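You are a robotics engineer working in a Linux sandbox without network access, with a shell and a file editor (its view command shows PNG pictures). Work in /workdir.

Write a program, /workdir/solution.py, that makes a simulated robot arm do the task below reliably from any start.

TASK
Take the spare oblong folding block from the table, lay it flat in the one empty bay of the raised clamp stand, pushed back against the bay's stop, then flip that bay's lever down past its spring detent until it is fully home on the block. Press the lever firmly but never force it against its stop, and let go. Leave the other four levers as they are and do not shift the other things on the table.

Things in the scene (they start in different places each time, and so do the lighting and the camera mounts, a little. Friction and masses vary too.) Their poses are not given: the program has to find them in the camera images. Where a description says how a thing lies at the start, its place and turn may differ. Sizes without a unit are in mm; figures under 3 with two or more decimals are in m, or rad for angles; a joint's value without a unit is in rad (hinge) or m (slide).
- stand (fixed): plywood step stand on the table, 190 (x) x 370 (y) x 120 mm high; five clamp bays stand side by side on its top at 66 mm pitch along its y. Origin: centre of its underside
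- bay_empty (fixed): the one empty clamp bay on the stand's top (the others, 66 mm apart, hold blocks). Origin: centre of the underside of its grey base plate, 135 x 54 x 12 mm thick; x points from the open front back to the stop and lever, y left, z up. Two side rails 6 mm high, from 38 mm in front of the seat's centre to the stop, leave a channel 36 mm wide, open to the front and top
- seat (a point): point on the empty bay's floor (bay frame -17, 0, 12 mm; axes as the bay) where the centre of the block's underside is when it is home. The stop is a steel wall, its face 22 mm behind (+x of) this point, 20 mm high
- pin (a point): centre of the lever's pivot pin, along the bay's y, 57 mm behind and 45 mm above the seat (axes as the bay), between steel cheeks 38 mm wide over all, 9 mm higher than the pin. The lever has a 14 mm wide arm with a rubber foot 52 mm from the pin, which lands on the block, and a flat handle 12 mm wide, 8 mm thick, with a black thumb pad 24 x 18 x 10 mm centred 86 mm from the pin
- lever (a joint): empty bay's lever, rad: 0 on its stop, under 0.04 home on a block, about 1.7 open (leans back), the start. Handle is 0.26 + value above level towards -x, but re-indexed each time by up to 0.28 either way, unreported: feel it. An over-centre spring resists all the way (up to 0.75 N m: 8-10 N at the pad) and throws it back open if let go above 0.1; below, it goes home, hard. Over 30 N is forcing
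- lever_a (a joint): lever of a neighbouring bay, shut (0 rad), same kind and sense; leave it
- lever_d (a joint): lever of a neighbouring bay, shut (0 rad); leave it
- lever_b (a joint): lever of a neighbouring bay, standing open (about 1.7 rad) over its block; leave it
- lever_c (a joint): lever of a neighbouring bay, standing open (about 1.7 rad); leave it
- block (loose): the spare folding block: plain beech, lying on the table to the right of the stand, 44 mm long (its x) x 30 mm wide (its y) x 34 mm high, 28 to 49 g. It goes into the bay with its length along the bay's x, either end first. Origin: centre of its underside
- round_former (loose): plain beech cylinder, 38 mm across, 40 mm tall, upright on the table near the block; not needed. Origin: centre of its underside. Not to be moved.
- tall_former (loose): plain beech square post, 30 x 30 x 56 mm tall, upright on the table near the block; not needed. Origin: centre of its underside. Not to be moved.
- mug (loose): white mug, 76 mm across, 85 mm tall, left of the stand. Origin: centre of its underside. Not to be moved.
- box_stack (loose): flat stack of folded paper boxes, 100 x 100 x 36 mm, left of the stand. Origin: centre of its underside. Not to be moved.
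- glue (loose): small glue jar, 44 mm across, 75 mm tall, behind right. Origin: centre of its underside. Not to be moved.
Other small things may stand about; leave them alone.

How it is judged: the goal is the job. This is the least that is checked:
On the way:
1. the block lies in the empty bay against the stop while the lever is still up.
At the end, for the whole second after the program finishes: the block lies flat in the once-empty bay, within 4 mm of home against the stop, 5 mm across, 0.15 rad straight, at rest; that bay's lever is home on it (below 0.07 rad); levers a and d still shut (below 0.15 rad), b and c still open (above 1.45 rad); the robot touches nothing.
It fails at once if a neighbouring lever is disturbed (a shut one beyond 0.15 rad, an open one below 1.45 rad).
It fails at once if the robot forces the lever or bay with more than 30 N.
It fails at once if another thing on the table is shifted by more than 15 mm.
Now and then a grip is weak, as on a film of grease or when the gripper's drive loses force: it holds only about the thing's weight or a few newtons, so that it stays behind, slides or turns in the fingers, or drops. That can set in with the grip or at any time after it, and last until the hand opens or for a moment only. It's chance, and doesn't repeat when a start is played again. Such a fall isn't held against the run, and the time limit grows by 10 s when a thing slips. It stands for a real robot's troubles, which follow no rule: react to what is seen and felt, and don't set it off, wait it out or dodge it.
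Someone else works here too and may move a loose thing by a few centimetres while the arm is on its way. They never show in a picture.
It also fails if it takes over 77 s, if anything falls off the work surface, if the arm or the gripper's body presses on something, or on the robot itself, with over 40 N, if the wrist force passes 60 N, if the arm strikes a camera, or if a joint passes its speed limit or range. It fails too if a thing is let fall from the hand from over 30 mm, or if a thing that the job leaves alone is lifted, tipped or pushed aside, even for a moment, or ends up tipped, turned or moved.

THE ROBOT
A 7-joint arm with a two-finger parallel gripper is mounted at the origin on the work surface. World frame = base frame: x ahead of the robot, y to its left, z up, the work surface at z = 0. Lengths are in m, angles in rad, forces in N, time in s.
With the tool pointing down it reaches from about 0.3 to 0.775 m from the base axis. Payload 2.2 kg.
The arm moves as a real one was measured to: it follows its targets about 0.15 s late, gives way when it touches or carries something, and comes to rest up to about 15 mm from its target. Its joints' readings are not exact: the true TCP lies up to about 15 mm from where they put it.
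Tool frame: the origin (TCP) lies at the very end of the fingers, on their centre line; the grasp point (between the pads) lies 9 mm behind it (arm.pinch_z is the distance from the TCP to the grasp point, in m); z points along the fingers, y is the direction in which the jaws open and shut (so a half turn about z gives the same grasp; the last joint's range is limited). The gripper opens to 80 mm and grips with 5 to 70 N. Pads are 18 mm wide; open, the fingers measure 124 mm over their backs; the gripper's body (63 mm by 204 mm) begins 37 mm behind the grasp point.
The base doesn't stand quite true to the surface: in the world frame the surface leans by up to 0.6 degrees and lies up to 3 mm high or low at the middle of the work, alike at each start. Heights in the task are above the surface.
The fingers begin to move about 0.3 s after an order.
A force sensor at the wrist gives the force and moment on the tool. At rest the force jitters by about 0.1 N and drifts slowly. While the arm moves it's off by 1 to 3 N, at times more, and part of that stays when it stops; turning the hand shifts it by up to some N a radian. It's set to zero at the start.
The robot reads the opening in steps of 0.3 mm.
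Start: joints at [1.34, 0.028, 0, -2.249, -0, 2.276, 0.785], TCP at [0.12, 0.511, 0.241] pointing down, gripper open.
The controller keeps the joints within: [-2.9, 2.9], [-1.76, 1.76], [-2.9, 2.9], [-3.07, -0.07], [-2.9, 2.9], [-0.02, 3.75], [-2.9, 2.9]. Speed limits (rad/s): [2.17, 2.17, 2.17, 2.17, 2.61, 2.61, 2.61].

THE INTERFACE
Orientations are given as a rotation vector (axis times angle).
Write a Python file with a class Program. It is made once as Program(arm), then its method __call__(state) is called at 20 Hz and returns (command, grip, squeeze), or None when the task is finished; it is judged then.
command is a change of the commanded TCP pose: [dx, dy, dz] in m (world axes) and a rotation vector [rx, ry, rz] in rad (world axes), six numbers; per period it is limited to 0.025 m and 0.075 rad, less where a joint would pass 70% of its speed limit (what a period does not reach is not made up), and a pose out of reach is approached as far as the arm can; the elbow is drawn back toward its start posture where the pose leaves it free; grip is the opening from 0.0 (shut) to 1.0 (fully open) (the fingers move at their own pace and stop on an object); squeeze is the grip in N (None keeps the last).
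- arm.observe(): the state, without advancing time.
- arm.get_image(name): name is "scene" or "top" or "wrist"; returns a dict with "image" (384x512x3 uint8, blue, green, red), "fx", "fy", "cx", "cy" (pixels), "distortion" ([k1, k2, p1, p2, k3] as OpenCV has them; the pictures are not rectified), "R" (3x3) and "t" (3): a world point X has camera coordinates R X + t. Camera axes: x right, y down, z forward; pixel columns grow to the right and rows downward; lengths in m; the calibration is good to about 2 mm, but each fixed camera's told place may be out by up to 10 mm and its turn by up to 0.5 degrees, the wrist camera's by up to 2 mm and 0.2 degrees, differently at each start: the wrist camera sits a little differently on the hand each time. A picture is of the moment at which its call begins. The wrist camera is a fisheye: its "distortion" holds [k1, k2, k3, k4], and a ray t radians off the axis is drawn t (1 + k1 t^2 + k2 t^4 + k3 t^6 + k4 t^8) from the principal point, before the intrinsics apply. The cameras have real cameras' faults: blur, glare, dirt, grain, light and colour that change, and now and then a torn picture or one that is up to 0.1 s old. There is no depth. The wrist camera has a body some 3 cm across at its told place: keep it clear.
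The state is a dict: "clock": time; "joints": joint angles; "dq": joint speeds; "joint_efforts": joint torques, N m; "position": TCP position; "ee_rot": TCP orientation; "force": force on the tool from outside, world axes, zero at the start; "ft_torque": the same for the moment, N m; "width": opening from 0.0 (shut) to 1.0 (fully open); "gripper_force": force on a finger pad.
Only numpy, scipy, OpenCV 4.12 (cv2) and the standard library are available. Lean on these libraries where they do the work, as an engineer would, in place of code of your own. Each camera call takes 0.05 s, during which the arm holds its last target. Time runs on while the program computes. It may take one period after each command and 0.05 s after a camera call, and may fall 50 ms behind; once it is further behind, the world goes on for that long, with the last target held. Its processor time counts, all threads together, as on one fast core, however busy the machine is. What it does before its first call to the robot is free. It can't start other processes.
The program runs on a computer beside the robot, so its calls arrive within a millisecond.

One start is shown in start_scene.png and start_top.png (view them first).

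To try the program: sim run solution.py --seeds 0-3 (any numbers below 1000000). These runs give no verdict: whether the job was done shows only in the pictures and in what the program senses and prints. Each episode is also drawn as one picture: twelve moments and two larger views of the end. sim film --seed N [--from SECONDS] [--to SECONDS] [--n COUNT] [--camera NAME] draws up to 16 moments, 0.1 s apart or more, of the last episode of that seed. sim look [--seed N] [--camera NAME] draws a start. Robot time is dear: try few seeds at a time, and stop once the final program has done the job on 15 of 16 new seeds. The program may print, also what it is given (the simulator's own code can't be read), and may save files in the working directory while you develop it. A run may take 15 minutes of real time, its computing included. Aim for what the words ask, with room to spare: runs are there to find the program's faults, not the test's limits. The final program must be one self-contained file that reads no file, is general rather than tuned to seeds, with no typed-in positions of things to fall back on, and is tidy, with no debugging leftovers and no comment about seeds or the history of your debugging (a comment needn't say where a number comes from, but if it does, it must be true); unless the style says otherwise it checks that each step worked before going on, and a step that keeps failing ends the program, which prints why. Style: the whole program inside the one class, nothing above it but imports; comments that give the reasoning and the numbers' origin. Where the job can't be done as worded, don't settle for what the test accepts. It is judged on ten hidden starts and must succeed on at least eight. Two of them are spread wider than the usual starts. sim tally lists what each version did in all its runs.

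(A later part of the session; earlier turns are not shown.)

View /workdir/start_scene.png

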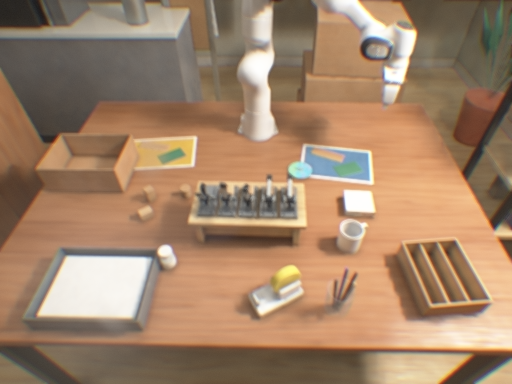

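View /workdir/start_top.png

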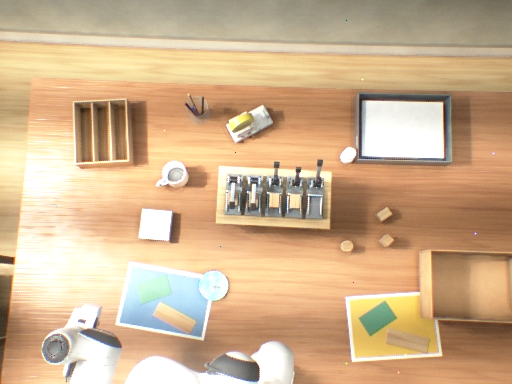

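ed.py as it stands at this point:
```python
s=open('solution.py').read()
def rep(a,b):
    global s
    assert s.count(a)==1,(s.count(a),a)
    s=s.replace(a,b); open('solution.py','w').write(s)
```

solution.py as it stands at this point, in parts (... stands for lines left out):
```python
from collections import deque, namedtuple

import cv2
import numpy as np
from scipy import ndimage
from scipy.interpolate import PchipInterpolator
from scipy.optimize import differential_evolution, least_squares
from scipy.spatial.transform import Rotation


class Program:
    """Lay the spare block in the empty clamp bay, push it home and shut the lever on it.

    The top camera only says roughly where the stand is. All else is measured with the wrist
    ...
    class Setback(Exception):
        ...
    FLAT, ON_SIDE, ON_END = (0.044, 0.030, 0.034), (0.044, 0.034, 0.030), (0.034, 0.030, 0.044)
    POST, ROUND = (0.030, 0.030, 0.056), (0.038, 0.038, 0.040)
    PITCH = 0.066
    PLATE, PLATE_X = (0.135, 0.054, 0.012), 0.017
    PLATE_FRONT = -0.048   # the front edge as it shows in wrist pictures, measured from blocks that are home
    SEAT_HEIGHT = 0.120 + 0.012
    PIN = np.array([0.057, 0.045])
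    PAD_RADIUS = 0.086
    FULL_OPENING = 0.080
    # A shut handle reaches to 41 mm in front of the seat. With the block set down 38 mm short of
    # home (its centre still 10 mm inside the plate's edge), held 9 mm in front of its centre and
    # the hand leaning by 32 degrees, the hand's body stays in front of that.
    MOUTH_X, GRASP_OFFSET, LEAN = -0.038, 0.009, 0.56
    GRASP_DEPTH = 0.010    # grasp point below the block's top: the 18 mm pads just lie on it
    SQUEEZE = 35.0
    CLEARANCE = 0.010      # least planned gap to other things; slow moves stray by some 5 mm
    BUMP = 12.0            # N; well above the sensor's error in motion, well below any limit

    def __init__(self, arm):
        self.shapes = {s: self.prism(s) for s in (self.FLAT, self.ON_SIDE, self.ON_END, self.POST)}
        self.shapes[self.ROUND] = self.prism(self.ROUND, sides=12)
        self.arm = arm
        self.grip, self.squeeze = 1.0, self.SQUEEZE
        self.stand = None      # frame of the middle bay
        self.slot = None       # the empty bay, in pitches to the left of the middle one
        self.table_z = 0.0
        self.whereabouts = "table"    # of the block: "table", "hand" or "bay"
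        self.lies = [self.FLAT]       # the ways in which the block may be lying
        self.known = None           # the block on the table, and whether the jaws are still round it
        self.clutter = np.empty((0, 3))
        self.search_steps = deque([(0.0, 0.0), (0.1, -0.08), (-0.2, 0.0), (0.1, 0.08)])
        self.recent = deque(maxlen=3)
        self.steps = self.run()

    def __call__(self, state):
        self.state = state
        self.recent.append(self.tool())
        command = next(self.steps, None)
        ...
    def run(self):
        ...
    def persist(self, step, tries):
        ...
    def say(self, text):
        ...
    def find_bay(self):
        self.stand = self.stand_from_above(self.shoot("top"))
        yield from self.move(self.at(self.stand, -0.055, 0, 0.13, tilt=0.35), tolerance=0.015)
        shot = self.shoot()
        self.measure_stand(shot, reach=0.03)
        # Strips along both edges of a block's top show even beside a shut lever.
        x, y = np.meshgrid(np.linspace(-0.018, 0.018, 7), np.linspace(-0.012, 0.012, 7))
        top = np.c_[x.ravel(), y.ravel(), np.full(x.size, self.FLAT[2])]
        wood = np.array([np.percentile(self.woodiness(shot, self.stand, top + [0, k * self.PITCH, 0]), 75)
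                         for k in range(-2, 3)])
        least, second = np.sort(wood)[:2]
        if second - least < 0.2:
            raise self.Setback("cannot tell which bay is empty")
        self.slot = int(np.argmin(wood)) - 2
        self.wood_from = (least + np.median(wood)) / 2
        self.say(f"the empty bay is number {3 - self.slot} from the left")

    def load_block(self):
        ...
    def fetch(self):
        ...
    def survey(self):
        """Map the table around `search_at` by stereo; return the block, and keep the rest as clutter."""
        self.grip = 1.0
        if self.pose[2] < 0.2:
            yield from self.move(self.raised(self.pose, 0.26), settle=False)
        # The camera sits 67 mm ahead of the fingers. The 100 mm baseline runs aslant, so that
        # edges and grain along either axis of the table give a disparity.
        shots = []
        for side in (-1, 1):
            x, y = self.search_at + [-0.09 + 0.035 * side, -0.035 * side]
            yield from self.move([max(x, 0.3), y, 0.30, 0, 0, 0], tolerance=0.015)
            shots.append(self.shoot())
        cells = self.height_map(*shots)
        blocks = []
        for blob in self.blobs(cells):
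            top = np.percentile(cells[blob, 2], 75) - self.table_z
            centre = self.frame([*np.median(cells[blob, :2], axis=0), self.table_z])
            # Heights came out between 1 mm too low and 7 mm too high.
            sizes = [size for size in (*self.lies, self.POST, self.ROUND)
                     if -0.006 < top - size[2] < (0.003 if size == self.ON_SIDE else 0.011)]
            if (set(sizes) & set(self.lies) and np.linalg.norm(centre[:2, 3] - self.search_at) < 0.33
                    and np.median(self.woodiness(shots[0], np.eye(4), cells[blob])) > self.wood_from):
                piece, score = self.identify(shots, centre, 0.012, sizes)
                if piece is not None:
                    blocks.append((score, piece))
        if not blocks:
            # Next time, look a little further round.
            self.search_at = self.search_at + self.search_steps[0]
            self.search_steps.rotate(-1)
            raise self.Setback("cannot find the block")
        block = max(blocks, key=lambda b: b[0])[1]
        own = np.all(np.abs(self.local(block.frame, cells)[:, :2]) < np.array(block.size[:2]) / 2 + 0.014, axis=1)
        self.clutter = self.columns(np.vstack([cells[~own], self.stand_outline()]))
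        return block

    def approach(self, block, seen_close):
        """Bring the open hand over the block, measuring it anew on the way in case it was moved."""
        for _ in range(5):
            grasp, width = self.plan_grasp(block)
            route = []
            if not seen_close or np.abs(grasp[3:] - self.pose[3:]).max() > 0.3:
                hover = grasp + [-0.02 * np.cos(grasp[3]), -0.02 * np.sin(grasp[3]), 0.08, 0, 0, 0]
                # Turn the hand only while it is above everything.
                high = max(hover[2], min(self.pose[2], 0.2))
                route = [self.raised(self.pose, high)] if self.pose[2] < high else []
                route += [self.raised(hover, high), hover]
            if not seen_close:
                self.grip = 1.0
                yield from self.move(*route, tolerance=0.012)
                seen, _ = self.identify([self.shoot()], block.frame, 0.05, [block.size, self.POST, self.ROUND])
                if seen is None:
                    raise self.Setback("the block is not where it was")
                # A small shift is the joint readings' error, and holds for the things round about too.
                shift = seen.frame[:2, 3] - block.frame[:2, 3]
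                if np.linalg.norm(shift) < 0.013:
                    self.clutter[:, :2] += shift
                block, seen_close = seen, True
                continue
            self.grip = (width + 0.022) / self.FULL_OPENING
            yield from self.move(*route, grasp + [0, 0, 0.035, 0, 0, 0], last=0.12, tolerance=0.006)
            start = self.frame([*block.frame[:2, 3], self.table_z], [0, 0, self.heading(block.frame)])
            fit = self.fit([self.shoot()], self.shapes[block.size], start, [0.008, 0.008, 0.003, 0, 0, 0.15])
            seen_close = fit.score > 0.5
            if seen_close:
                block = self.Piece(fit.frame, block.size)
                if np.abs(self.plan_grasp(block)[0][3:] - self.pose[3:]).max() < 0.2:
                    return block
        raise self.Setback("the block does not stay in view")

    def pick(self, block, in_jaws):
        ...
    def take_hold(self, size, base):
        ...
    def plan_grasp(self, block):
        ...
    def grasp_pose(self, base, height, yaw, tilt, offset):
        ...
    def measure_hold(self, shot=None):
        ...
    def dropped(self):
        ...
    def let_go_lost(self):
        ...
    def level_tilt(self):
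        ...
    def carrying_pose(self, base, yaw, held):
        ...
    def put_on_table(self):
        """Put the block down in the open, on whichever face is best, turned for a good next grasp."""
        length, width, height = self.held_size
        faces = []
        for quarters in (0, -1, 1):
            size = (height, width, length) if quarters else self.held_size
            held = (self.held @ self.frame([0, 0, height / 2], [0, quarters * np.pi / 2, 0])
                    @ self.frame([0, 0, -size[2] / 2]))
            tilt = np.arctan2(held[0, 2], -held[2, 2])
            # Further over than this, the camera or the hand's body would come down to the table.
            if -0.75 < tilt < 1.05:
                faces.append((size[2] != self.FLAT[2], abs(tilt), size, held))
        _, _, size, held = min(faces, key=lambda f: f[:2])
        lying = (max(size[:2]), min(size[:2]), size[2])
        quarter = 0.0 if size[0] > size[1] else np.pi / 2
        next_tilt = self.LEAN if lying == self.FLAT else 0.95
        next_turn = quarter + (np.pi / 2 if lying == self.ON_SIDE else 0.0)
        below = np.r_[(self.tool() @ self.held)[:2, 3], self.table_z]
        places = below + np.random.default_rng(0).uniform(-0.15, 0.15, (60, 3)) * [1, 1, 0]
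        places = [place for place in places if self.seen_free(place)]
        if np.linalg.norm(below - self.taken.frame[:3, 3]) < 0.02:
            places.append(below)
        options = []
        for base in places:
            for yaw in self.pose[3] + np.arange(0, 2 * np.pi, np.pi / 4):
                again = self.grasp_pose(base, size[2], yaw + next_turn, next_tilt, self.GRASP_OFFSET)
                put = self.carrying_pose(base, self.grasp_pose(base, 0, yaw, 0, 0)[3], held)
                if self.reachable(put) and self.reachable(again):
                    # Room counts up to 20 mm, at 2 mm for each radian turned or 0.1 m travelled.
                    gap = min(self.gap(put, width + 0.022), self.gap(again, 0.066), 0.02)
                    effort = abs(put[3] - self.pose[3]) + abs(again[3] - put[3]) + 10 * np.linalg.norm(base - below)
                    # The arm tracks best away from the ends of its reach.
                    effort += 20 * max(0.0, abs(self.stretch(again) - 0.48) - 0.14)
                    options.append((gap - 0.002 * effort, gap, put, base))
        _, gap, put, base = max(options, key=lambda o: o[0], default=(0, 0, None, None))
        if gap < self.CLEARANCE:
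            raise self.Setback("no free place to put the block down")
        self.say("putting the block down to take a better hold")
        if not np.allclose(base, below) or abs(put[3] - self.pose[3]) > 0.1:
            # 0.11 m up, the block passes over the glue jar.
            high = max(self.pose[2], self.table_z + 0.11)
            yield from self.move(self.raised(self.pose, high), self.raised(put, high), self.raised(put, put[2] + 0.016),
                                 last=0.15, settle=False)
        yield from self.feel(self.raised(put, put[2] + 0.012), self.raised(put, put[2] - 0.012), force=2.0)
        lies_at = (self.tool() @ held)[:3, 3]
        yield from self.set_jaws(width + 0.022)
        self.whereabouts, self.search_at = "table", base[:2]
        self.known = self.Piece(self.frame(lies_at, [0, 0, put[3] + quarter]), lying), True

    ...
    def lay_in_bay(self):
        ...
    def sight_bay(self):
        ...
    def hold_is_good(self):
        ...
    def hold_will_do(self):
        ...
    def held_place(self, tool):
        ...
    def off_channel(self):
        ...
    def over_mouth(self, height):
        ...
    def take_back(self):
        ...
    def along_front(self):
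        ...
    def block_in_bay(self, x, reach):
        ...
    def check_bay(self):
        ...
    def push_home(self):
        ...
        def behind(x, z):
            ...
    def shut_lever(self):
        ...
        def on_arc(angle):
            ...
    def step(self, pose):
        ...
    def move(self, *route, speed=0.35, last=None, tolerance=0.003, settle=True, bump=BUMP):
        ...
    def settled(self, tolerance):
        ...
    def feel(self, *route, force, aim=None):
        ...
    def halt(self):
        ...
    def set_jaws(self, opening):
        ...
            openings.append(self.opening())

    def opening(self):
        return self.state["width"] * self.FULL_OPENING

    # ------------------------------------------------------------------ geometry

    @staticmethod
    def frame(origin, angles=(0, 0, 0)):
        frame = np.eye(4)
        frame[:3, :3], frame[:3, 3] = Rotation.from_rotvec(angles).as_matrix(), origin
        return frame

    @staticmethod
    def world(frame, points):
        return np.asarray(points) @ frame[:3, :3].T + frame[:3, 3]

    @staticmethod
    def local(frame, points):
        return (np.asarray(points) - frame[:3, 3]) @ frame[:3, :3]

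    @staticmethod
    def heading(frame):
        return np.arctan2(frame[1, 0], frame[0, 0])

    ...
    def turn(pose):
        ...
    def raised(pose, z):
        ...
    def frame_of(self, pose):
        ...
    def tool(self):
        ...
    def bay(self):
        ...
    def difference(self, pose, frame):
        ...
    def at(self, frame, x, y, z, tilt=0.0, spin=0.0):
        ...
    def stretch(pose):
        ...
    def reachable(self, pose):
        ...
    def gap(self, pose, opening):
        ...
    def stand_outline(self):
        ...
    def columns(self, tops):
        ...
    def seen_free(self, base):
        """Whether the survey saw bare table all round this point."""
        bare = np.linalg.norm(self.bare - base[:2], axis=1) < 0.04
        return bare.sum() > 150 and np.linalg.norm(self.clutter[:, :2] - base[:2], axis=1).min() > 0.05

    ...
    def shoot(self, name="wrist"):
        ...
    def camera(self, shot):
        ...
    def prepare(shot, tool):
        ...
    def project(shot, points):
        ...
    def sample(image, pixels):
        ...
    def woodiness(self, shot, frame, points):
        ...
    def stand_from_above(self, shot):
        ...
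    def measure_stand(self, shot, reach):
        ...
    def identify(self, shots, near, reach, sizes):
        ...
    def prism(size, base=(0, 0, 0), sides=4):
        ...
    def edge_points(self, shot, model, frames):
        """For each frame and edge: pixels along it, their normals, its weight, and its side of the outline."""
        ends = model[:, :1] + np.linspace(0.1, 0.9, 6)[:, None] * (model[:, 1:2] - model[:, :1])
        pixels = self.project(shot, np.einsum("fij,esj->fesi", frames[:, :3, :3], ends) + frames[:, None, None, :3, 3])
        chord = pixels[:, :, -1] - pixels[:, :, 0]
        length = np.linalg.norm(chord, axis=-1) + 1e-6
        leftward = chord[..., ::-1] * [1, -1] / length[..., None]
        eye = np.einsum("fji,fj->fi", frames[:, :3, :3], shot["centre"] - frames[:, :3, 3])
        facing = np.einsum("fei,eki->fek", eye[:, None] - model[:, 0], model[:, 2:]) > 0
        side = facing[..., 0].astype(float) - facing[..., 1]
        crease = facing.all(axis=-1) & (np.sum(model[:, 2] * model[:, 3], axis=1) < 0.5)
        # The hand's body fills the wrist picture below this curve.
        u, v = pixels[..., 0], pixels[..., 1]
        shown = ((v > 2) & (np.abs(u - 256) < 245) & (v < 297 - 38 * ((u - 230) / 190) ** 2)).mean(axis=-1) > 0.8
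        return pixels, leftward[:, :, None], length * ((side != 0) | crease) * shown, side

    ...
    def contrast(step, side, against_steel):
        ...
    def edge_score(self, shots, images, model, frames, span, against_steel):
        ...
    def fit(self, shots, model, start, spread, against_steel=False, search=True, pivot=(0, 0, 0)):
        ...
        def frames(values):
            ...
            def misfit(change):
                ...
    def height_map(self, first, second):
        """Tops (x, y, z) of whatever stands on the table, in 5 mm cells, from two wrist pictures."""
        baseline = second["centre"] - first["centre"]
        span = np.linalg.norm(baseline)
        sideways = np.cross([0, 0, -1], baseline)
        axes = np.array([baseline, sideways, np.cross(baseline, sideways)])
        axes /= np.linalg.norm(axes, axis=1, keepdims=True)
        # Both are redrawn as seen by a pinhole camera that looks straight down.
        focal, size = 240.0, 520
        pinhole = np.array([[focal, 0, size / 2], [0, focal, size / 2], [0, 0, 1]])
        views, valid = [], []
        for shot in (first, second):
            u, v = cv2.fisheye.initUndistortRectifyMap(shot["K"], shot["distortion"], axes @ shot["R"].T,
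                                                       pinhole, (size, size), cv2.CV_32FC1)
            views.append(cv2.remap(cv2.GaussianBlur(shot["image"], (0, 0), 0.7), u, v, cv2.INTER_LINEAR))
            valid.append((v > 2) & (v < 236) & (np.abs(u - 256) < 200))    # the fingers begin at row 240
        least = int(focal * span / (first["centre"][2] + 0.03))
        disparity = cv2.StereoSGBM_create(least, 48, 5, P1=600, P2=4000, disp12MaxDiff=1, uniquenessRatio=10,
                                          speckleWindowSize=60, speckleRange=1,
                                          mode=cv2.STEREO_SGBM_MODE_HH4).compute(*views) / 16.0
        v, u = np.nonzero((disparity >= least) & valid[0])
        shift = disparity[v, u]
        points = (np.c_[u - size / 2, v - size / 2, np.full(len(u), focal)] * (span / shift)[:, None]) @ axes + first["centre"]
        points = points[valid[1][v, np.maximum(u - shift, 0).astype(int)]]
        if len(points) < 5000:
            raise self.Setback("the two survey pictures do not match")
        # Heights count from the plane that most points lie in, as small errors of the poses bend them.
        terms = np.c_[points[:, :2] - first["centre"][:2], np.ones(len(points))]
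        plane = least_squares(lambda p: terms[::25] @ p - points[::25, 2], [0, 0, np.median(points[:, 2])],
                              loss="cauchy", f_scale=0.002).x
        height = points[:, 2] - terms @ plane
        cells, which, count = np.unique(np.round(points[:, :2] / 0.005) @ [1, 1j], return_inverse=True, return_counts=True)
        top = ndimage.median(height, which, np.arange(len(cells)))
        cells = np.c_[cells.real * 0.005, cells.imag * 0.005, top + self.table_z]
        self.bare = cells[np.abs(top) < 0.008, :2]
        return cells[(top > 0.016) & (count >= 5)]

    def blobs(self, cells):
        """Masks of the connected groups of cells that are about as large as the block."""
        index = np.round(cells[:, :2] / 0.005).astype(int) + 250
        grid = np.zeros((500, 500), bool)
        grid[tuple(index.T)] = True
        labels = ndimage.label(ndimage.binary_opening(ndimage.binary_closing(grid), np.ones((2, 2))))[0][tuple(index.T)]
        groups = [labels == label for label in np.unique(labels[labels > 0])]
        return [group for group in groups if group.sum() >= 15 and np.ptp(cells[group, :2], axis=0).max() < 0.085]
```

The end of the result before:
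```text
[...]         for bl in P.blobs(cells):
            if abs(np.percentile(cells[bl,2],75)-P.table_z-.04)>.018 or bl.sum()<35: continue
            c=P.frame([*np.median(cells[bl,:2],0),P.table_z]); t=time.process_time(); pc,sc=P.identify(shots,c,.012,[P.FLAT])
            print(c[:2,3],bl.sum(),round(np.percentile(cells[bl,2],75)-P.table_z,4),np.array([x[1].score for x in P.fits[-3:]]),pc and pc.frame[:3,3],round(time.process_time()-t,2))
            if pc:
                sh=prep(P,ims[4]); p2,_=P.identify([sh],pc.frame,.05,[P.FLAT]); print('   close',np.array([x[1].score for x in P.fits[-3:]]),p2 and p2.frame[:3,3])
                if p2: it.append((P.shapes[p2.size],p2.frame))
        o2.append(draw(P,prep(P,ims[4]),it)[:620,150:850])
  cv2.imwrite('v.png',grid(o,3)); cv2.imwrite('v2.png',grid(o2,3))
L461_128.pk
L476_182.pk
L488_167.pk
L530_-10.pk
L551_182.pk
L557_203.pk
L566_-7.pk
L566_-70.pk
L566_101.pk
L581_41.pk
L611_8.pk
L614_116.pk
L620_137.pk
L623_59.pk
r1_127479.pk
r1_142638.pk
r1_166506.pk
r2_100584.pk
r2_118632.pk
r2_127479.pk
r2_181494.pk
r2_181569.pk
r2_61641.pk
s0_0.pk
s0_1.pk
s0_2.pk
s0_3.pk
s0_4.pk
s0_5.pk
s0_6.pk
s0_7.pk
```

```bash
cd /workdir && cat > e1.py <<'EOF'
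from ed import *
rep('''        # Strips along both edges of a block's top show even beside a shut lever.
        x, y = np.meshgrid(np.linspace(-0.018, 0.018, 7), np.linspace(-0.012, 0.012, 7))
        top = np.c_[x.ravel(), y.ravel(), np.full(x.size, self.FLAT[2])]
        wood = np.array([np.percentile(self.woodiness(shot, self.stand, top + [0, k * self.PITCH, 0]), 75)
                         for k in range(-2, 3)])
''','''        # The empty bay shows its steel floor. In the others, wood hides some of that, even under a shut lever.
        x, y = np.meshgrid(np.linspace(-0.02, 0.012, 9), np.linspace(-0.016, 0.016, 17))
        floor = np.c_[x.ravel(), y.ravel(), np.zeros(x.size)]
        wood = np.array([np.percentile(self.woodiness(shot, self.stand, floor + [0, k * self.PITCH, 0]), 85)
                         for k in range(-2, 3)])
''')
rep('''        self.grip = 1.0
        if self.pose[2] < 0.2:
            yield from self.move(self.raised(self.pose, 0.26), settle=False)
''','''        if self.pose[2] < 0.2:
            yield from self.move(self.raised(self.pose, 0.26), settle=False)
        self.grip = 0.0    # shut, the fingers hide least of the picture
''')
rep('''        # The camera sits 67 mm ahead of the fingers. The 100 mm baseline runs aslant, so that
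        # edges and grain along either axis of the table give a disparity.
        shots = []
        for side in (-1, 1):
            x, y = self.search_at + [-0.09 + 0.035 * side, -0.035 * side]
''','''        # The camera sits 67 mm ahead of the fingers. The 100 mm baseline runs aslant, so that
        # edges and grain along either axis of the table give a disparity.
        shots = []
        for side in (-1, 1):
            x, y = self.search_at + [-0.09 + 0.025 * side, -0.043 * side]
''')
rep('''        own = np.all(np.abs(self.local(block.frame, cells)[:, :2]) < np.array(block.size[:2]) / 2 + 0.014, axis=1)
''','''        # Stereo fattens things, by a skirt that is no higher than they are.
        beyond = np.max(np.abs(self.local(block.frame, cells)[:, :2]) - np.array(block.size[:2]) / 2, axis=1)
        own = beyond < np.where(cells[:, 2] - self.table_z < block.size[2] + 0.002, 0.028, 0.014)
''')
rep('''            valid.append((v > 2) & (v < 236) & (np.abs(u - 256) < 200))    # the fingers begin at row 240
''','''            fingers = (v > 236) & (np.abs(u - 215) < 70)
            valid.append(self.in_view(u, v + 8) & (v > 2) & (np.abs(u - 256) < 230) & ~fingers)
''')
rep('''        # The hand's body fills the wrist picture below this curve.
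        u, v = pixels[..., 0], pixels[..., 1]
        shown = ((v > 2) & (np.abs(u - 256) < 245) & (v < 297 - 38 * ((u - 230) / 190) ** 2)).mean(axis=-1) > 0.8
''','''        shown = self.in_view(pixels[..., 0], pixels[..., 1]).mean(axis=-1) > 0.8
''')
rep('''    @staticmethod
    def sample(image, pixels):''','''    @staticmethod
    def in_view(u, v):
        """Whether pixels lie in the wrist picture, above the curve where the hand's body begins."""
        return (v > 2) & (np.abs(u - 256) < 245) & (v < 297 - 38 * ((u - 230) / 190) ** 2)

    @staticmethod
    def sample(image, pixels):''')
rep('''        return cells[(top > 0.016) & (count >= 5)]
''','''        # The stand's place is known better than stereo shows it, which is up to 25 mm too fat.
        beyond = np.max(np.abs(self.local(self.stand, cells)[:, :2] - [0.012, 0]) - [0.095, 0.185], axis=1)
        cells = cells[(top > 0.016) & (count >= 5) & (beyond > np.where(top > 0.07, 0.035, 0.005))]
        # A cell with hardly any neighbours is a false match.
        return cells[cKDTree(cells).query_ball_point(cells, 0.011, return_length=True) >= 4]
''')
rep('''from scipy.spatial.transform''','''from scipy.spatial import cKDTree
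from scipy.spatial.transform''')
rep('''        grid[tuple(index.T)] = True
''','''        low = cells[:, 2] - self.table_z < self.POST[2] + 0.012
        grid[tuple(index[low].T)] = True
''')
rep('''        groups = [labels == label for label in np.unique(labels[labels > 0])]''','''        groups = [low & (labels == label) for label in np.unique(labels[labels > 0])]''')
EOF
python e1.py; cat show.py | head -30
cat > t9.py <<'EOF'
from show import *
o=[]
for f in sorted(glob.glob('d/L*')) if len(sys.argv)<2 else ['d/'+a+'.pk' for a in sys.argv[1:]]:
    n=f[2:-3]; L=load(n); P=mk(); sh={r[1]:P.prepare(dict(r[3]),r[3]['tool']) for r in L if r[0]=='shot' and r[1]<5}
    if 4 not in sh or sh[4]['centre'][1]>-.1: continue
    f=[r for r in L if r[0]=='fit'][0]; P.stand=f[3]
    P.table_z=P.stand[2,3]-.132; cells=P.height_map(sh[3],sh[4]); F=[r for r in L if r[0]=='fit' and r[1]==3]
    im=np.zeros((600,600,3),np.uint8); T=lambda c:(int(-c[1]*800),int(700-c[0]*800))
    for c in P.bare: cv2.circle(im,T(c),2,(50,50,50),-1)
    for c in cells: cv2.circle(im,T(c),2,tuple(int(v) for v in cv2.applyColorMap(np.uint8([[np.clip((c[2])*1500,0,255)]]),cv2.COLORMAP_TURBO)[0,0]),-1)
    for c in P.stand_outline(): cv2.circle(im,T(c),1,(255,255,255),-1)
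    for b in P.blobs(cells):
        c=np.median(cells[b],0); cv2.putText(im,'%d'%((np.percentile(cells[b,2],75)-P.table_z)*1e3),T(c+[.02,0,0]),0,.45,(255,255,255))
    cv2.putText(im,n,(5,20),0,.6,(255,255,255)); o.append(im[:540,:540])
cv2.imwrite('v.png',grid(o,4))
EOF
python t9.py
```

View /workdir/v.png

```text
from off import *
def load(n):
    L=[];f=open(f'd/{n}.pk','rb')
    while True:
        try:L.append(pickle.load(f))
        except Exception: return L
if __name__=='__main__':
    L=load(sys.argv[1]); P=mk(); o=[]
    for r in L:
        if r[0]=='shot' and r[1]>1:
            fits=[x for x in L if x[0]=='fit' and x[1]==r[1]]
            print(r[1],round(r[2],1),[(x[5][:9],round(float(x[4]),2)) for x in fits])
            fits=[x for x in fits if not(x[5]=='identify' and (len(x[2])>12 or x[2][0,0,2]>.05))]
            im=draw(P,r[3],[(x[2],x[3]) for x in fits],1.5)[:480,60:700].copy(); cv2.putText(im,'%.1f'%r[2],(5,25),0,.8,(0,255,255),2); o.append(im)
    cv2.imwrite('v.png',grid(o,3 if len(o)<13 else 4))
    if len(sys.argv)>2:
        B=[x[1] for x in L if x[0]=='bay']; B=B[-1] if B else np.eye(4)
        for x in [x for x in L if x[0]=='st' and float(sys.argv[2])<x[1]['clock']<float(sys.argv[3])][::int(sys.argv[4])]:
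            st=x[1]; print('%.2f'%st['clock'],(P.local(B,x[2][:3])*1e3).round(1),(P.local(B,st['position'])*1e3).round(1),x[2][3:].round(2),(st['force']@B[:3,:3]).round(1),'%.1f %.1f'%(st['width']*80,st['gripper_force']),st['joints'][[3,5,6]].round(2))
```

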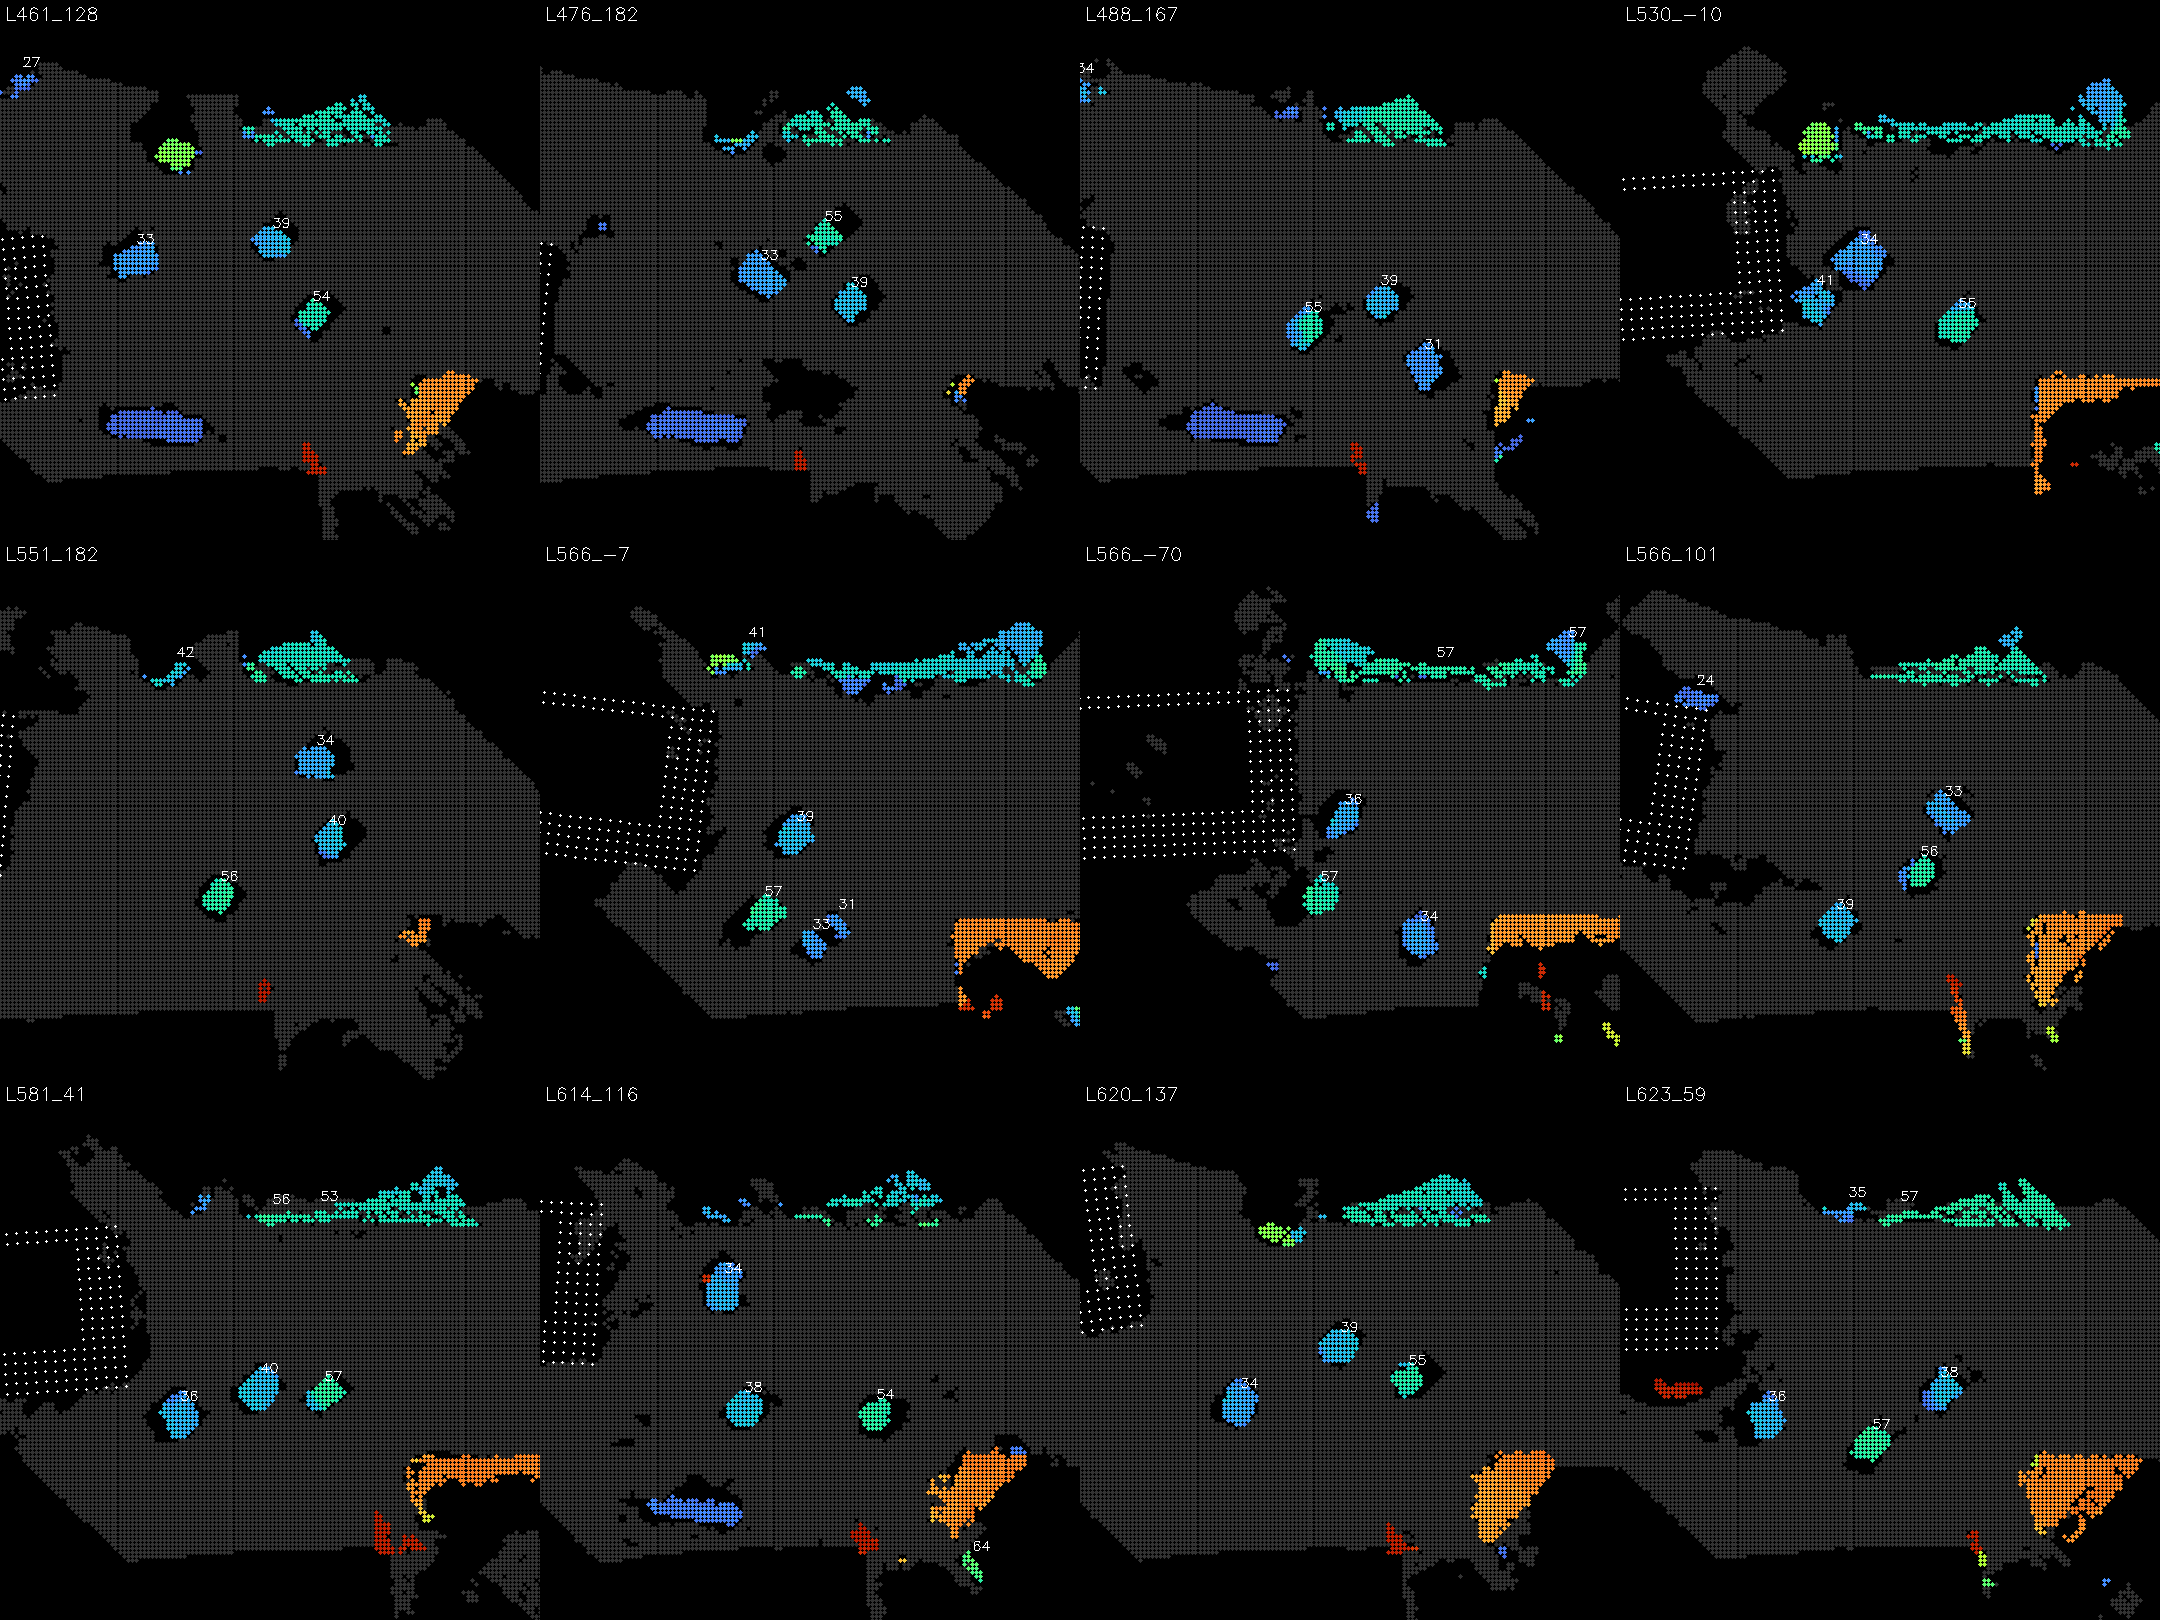

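```bash
cd /workdir && cat > e1.py <<'EOF'
from ed import *
rep('''        cells = cells[(top > 0.016) & (count >= 5) & (beyond > np.where(top > 0.07, 0.035, 0.005))]
        # A cell with hardly any neighbours is a false match.
''','''        cells = cells[(top > 0.016) & (count >= 5) & (beyond > np.where(top > 0.07, 0.035, 0.005))]
        # False matches stand alone, or pile up at the end of the disparity range, some 0.16 m high.
        cells = cells[cells[:, 2] - self.table_z < 0.15]
''')
rep('''                    effort += 20 * max(0.0, abs(self.stretch(again) - 0.48) - 0.14)
''','''                    effort += 20 * max(0.0, abs(self.stretch(again) - 0.48) - 0.14)
                    # What the survey did not see may hold something that the hand's body would meet.
                    effort += 12 * max(0.0, 0.85 - self.bare_share(base, 0.13))
''')
rep('''        bare = np.linalg.norm(self.bare - base[:2], axis=1) < 0.04
        return bare.sum() > 150 and np.linalg.norm(self.clutter[:, :2] - base[:2], axis=1).min() > 0.05
''','''        return self.bare_share(base, 0.04) > 0.75 and np.linalg.norm(self.clutter[:, :2] - base[:2], axis=1).min() > 0.05

    def bare_share(self, base, radius):
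        return len(self.bare.query_ball_point(base[:2], radius)) * self.CELL ** 2 / (np.pi * radius ** 2)
''')
rep('''        self.bare = cells[np.abs(top) < 0.008, :2]''','''        self.bare = cKDTree(cells[np.abs(top) < 0.008, :2])''')
rep('''points[:, :2] / 0.005) @ [1, 1j], return_inverse=True, return_counts=True)''','''points[:, :2] / self.CELL) @ [1, 1j],
                                        return_inverse=True, return_counts=True)''')
rep('''cells.real * 0.005, cells.imag * 0.005''','''cells.real * self.CELL, cells.imag * self.CELL''')
rep('''cells[:, :2] / 0.005).astype''','''cells[:, :2] / self.CELL).astype''')
rep('''on the table, in 5 mm cells, from''','''on the table, cell by cell, from''')
rep('''    BUMP = 12.0 ''','''    CELL = 0.005           # of the table's height map
    BUMP = 12.0 ''')
rep('''        for base in places:
            for yaw in self.pose[3]''','''        for base in places:
            # What the survey did not see may hold something that the hand's body would meet.
            unseen = max(0.0, 0.85 - self.bare_share(base, 0.13))
            for yaw in self.pose[3]''')
rep('''                    # What the survey did not see may hold something that the hand's body would meet.
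                    effort += 12 * max(0.0, 0.85 - self.bare_share(base, 0.13))
''','')
rep('''options.append((gap - 0.002 * effort, gap, put, base))''','''options.append((gap - 0.002 * effort - 0.025 * unseen, gap, put, base))''')
rep('''        self.known = None           # the block on the table, and whether the jaws are still round it
        self.clutter = np.empty((0, 3))
''','''        self.known = None             # the block on the table, and whether the jaws are still round it
        self.taken = None             # the block as it lay when it was last picked up
        self.held = None              # its frame in the tool's frame
        self.held_size = None
        self.block_x = None           # its place along the bay
        self.wood_from = None         # the redness that tells wood from steel in this light
        self.clutter = None           # points that the hand must keep clear of
        self.bare = None              # cells where the table was seen to be bare
        self.search_at = None         # where to look for the block
''')
EOF
python e1.py; sed -i 's/for c in P.bare:/for c in P.bare.data:/' t9.py; sim run dev.py --seeds 8,11,13,14
```

```text
seed 8: ran (45.5 s, 1.35 s of it while the program computed)
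  peaks (forces smoothed over 0.04 s; joint_speed as a share of its limit): {'wrist_N': 12.64, 'joint_speed': 0.69}; upsets: ['block was moved 16 mm at 10.1 s']
  printed:
    log L611_8
    [  3.7 s] the empty bay is number 1 from the left
    [  8.0 s] plan (0.044, 0.03, 0.034) [ 0.489 -0.277  0.002] [1.232 0.    0.   ] gap 0.030
    [ 11.7 s] plan (0.044, 0.03, 0.034) [ 0.5   -0.262  0.005] [1.234 0.56  0.   ] gap 0.012
    [ 14.1 s] plan (0.044, 0.03, 0.034) [ 0.498 -0.261  0.003] [1.24 0.56 0.  ] gap 0.010
    [ 18.0 s] held [-5.641 -1.733 16.851] tilt 0.562 w 0.0296
    [ 23.0 s] held [-5.637 -1.332 16.595] tilt 0.562 w 0.0296
    [ 23.0 s] sight [-35.738  -0.132  26.366]
    [ 24.5 s] feel True tcp [-41.385  -1.077  17.635]
    [ 24.7 s] held [-5.618 -1.353 16.383] tilt 0.561 w 0.0296
    [ 24.7 s] sight [-36.753   0.104   0.09 ]
    [ 31.4 s] feel True tcp [-32.506   0.196  13.761]
    [ 34.7 s] in bay (0.044, 0.03, 0.034) [-0.725  1.182  0.   ] -0.017
    [ 34.7 s] the block is home (-0.7 mm along, +1.2 mm across, -0.02 rad)
    [ 44.2 s] done: the block is home and the lever is shut on it
seed 11: ran (47.18 s, 1.58 s of it while the program computed)
  peaks (forces smoothed over 0.04 s; joint_speed as a share of its limit): {'wrist_N': 13.62, 'joint_speed': 0.71}
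  printed:
    log L530_-10
    [  3.7 s] the empty bay is number 2 from the left
    [  7.9 s] plan (0.044, 0.03, 0.034) [ 0.549 -0.305  0.001] [1.221 0.56  0.   ] gap 0.027
    [ 11.9 s] plan (0.044, 0.03, 0.034) [ 0.551 -0.302  0.003] [1.233 0.56  0.   ] gap 0.026
    [ 13.3 s] plan (0.044, 0.03, 0.034) [ 0.552 -0.301  0.003] [1.223 0.56  0.   ] gap 0.026
    [ 17.0 s] held [-5.295 -0.251 17.261] tilt 0.557 w 0.0296
    [ 22.9 s] held [-5.57  -0.661 18.343] tilt 0.555 w 0.0296
    [ 22.9 s] sight [-43.071  -3.012  24.391]
    [ 24.7 s] feel True tcp [-40.746  -0.701  15.64 ]
    [ 24.8 s] held [-5.436 -0.409 18.034] tilt 0.555 w 0.0296
    [ 24.8 s] sight [-35.275  -0.19   -1.01 ]
    [ 31.4 s] feel True tcp [-33.747  -0.342  14.057]
    [ 35.2 s] in bay (0.044, 0.03, 0.034) [ 0.317 -0.406  0.   ] 0.013
    [ 35.2 s] the block is home (+0.3 mm along, -0.4 mm across, +0.01 rad)
    [ 45.9 s] done: the block is home and the lever is shut on it
seed 13: ran (49.28 s, 1.33 s of it while the program computed)
  peaks (forces smoothed over 0.04 s; joint_speed as a share of its limit): {'wrist_N': 13.35, 'joint_speed': 0.72}; upsets: ['block was moved 32 mm at 8.9 s']
  printed:
    log L557_203
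    [  3.3 s] the empty bay is number 5 from the left
    [  7.5 s] plan (0.044, 0.03, 0.034) [ 0.433 -0.287  0.005] [-1.372  0.56   0.   ] gap 0.058
    [ 11.9 s] plan (0.044, 0.03, 0.034) [ 0.419 -0.307  0.005] [-1.347  0.56   0.   ] gap 0.062
    [ 14.0 s] plan (0.044, 0.03, 0.034) [ 0.419 -0.306  0.005] [-1.342  0.56   0.   ] gap 0.062
    [ 18.6 s] held [-6.247  0.639 18.203] tilt 0.559 w 0.0296
    [ 24.1 s] held [-5.811  0.638 17.307] tilt 0.559 w 0.0296
    [ 24.1 s] sight [-36.281  -7.844  26.888]
    [ 25.8 s] feel True tcp [-41.635   1.064  18.109]
    [ 25.9 s] held [-6.228  0.507 18.507] tilt 0.557 w 0.0296
    [ 25.9 s] sight [-37.43    0.942  -3.083]
    [ 33.5 s] feel True tcp [-32.254   0.015  13.12 ]
    [ 37.4 s] in bay (0.044, 0.03, 0.034) [0.656 0.963 0.   ] -0.004
    [ 37.4 s] the block is home (+0.7 mm along, +1.0 mm across, -0.00 rad)
    [ 48.0 s] done: the block is home and the lever is shut on it
seed 14: ran (46.33 s, 1.38 s of it while the program computed)
  peaks (forces smoothed over 0.04 s; joint_speed as a share of its limit): {'wrist_N': 12.56, 'joint_speed': 0.73}
  printed:
    log L452_-28
    [  3.5 s] the empty bay is number 1 from the left
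    [  8.4 s] plan (0.044, 0.03, 0.034) [ 0.465 -0.37   0.005] [0.26 0.56 0.  ] gap 0.025
    [ 11.6 s] plan (0.044, 0.03, 0.034) [ 0.469 -0.367  0.005] [0.281 0.56  0.   ] gap 0.023
    [ 13.3 s] plan (0.044, 0.03, 0.034) [ 0.469 -0.367  0.004] [0.278 0.56  0.   ] gap 0.023
    [ 17.2 s] held [-6.812 -0.387 15.948] tilt 0.571 w 0.0296
    [ 22.6 s] held [-7.115 -0.614 16.808] tilt 0.571 w 0.0296
    [ 22.6 s] sight [-39.285  -2.818  25.126]
    [ 24.5 s] feel True tcp [-40.646  -0.892  15.004]
    [ 24.7 s] held [-6.807 -0.279 15.963] tilt 0.572 w 0.0296
    [ 24.7 s] sight [-35.738  -0.563  -0.697]
    [ 30.9 s] feel True tcp [-30.716  -0.133  22.013]
    [ 35.1 s] in bay (0.044, 0.03, 0.034) [-0.672  1.362  0.   ] 0.048
    [ 35.1 s] the block is home (-0.7 mm along, +1.4 mm across, +0.05 rad)
    [ 45.0 s] done: the block is home and the lever is shut on it
seed 8 drawn, picture: /workdir/pics/film_46_8.png
seed 11 drawn, picture: /workdir/pics/film_46_11.png
seed 13 drawn, picture: /workdir/pics/film_46_13.png
seed 14 drawn, picture: /workdir/pics/film_46_14.png
4 run
```

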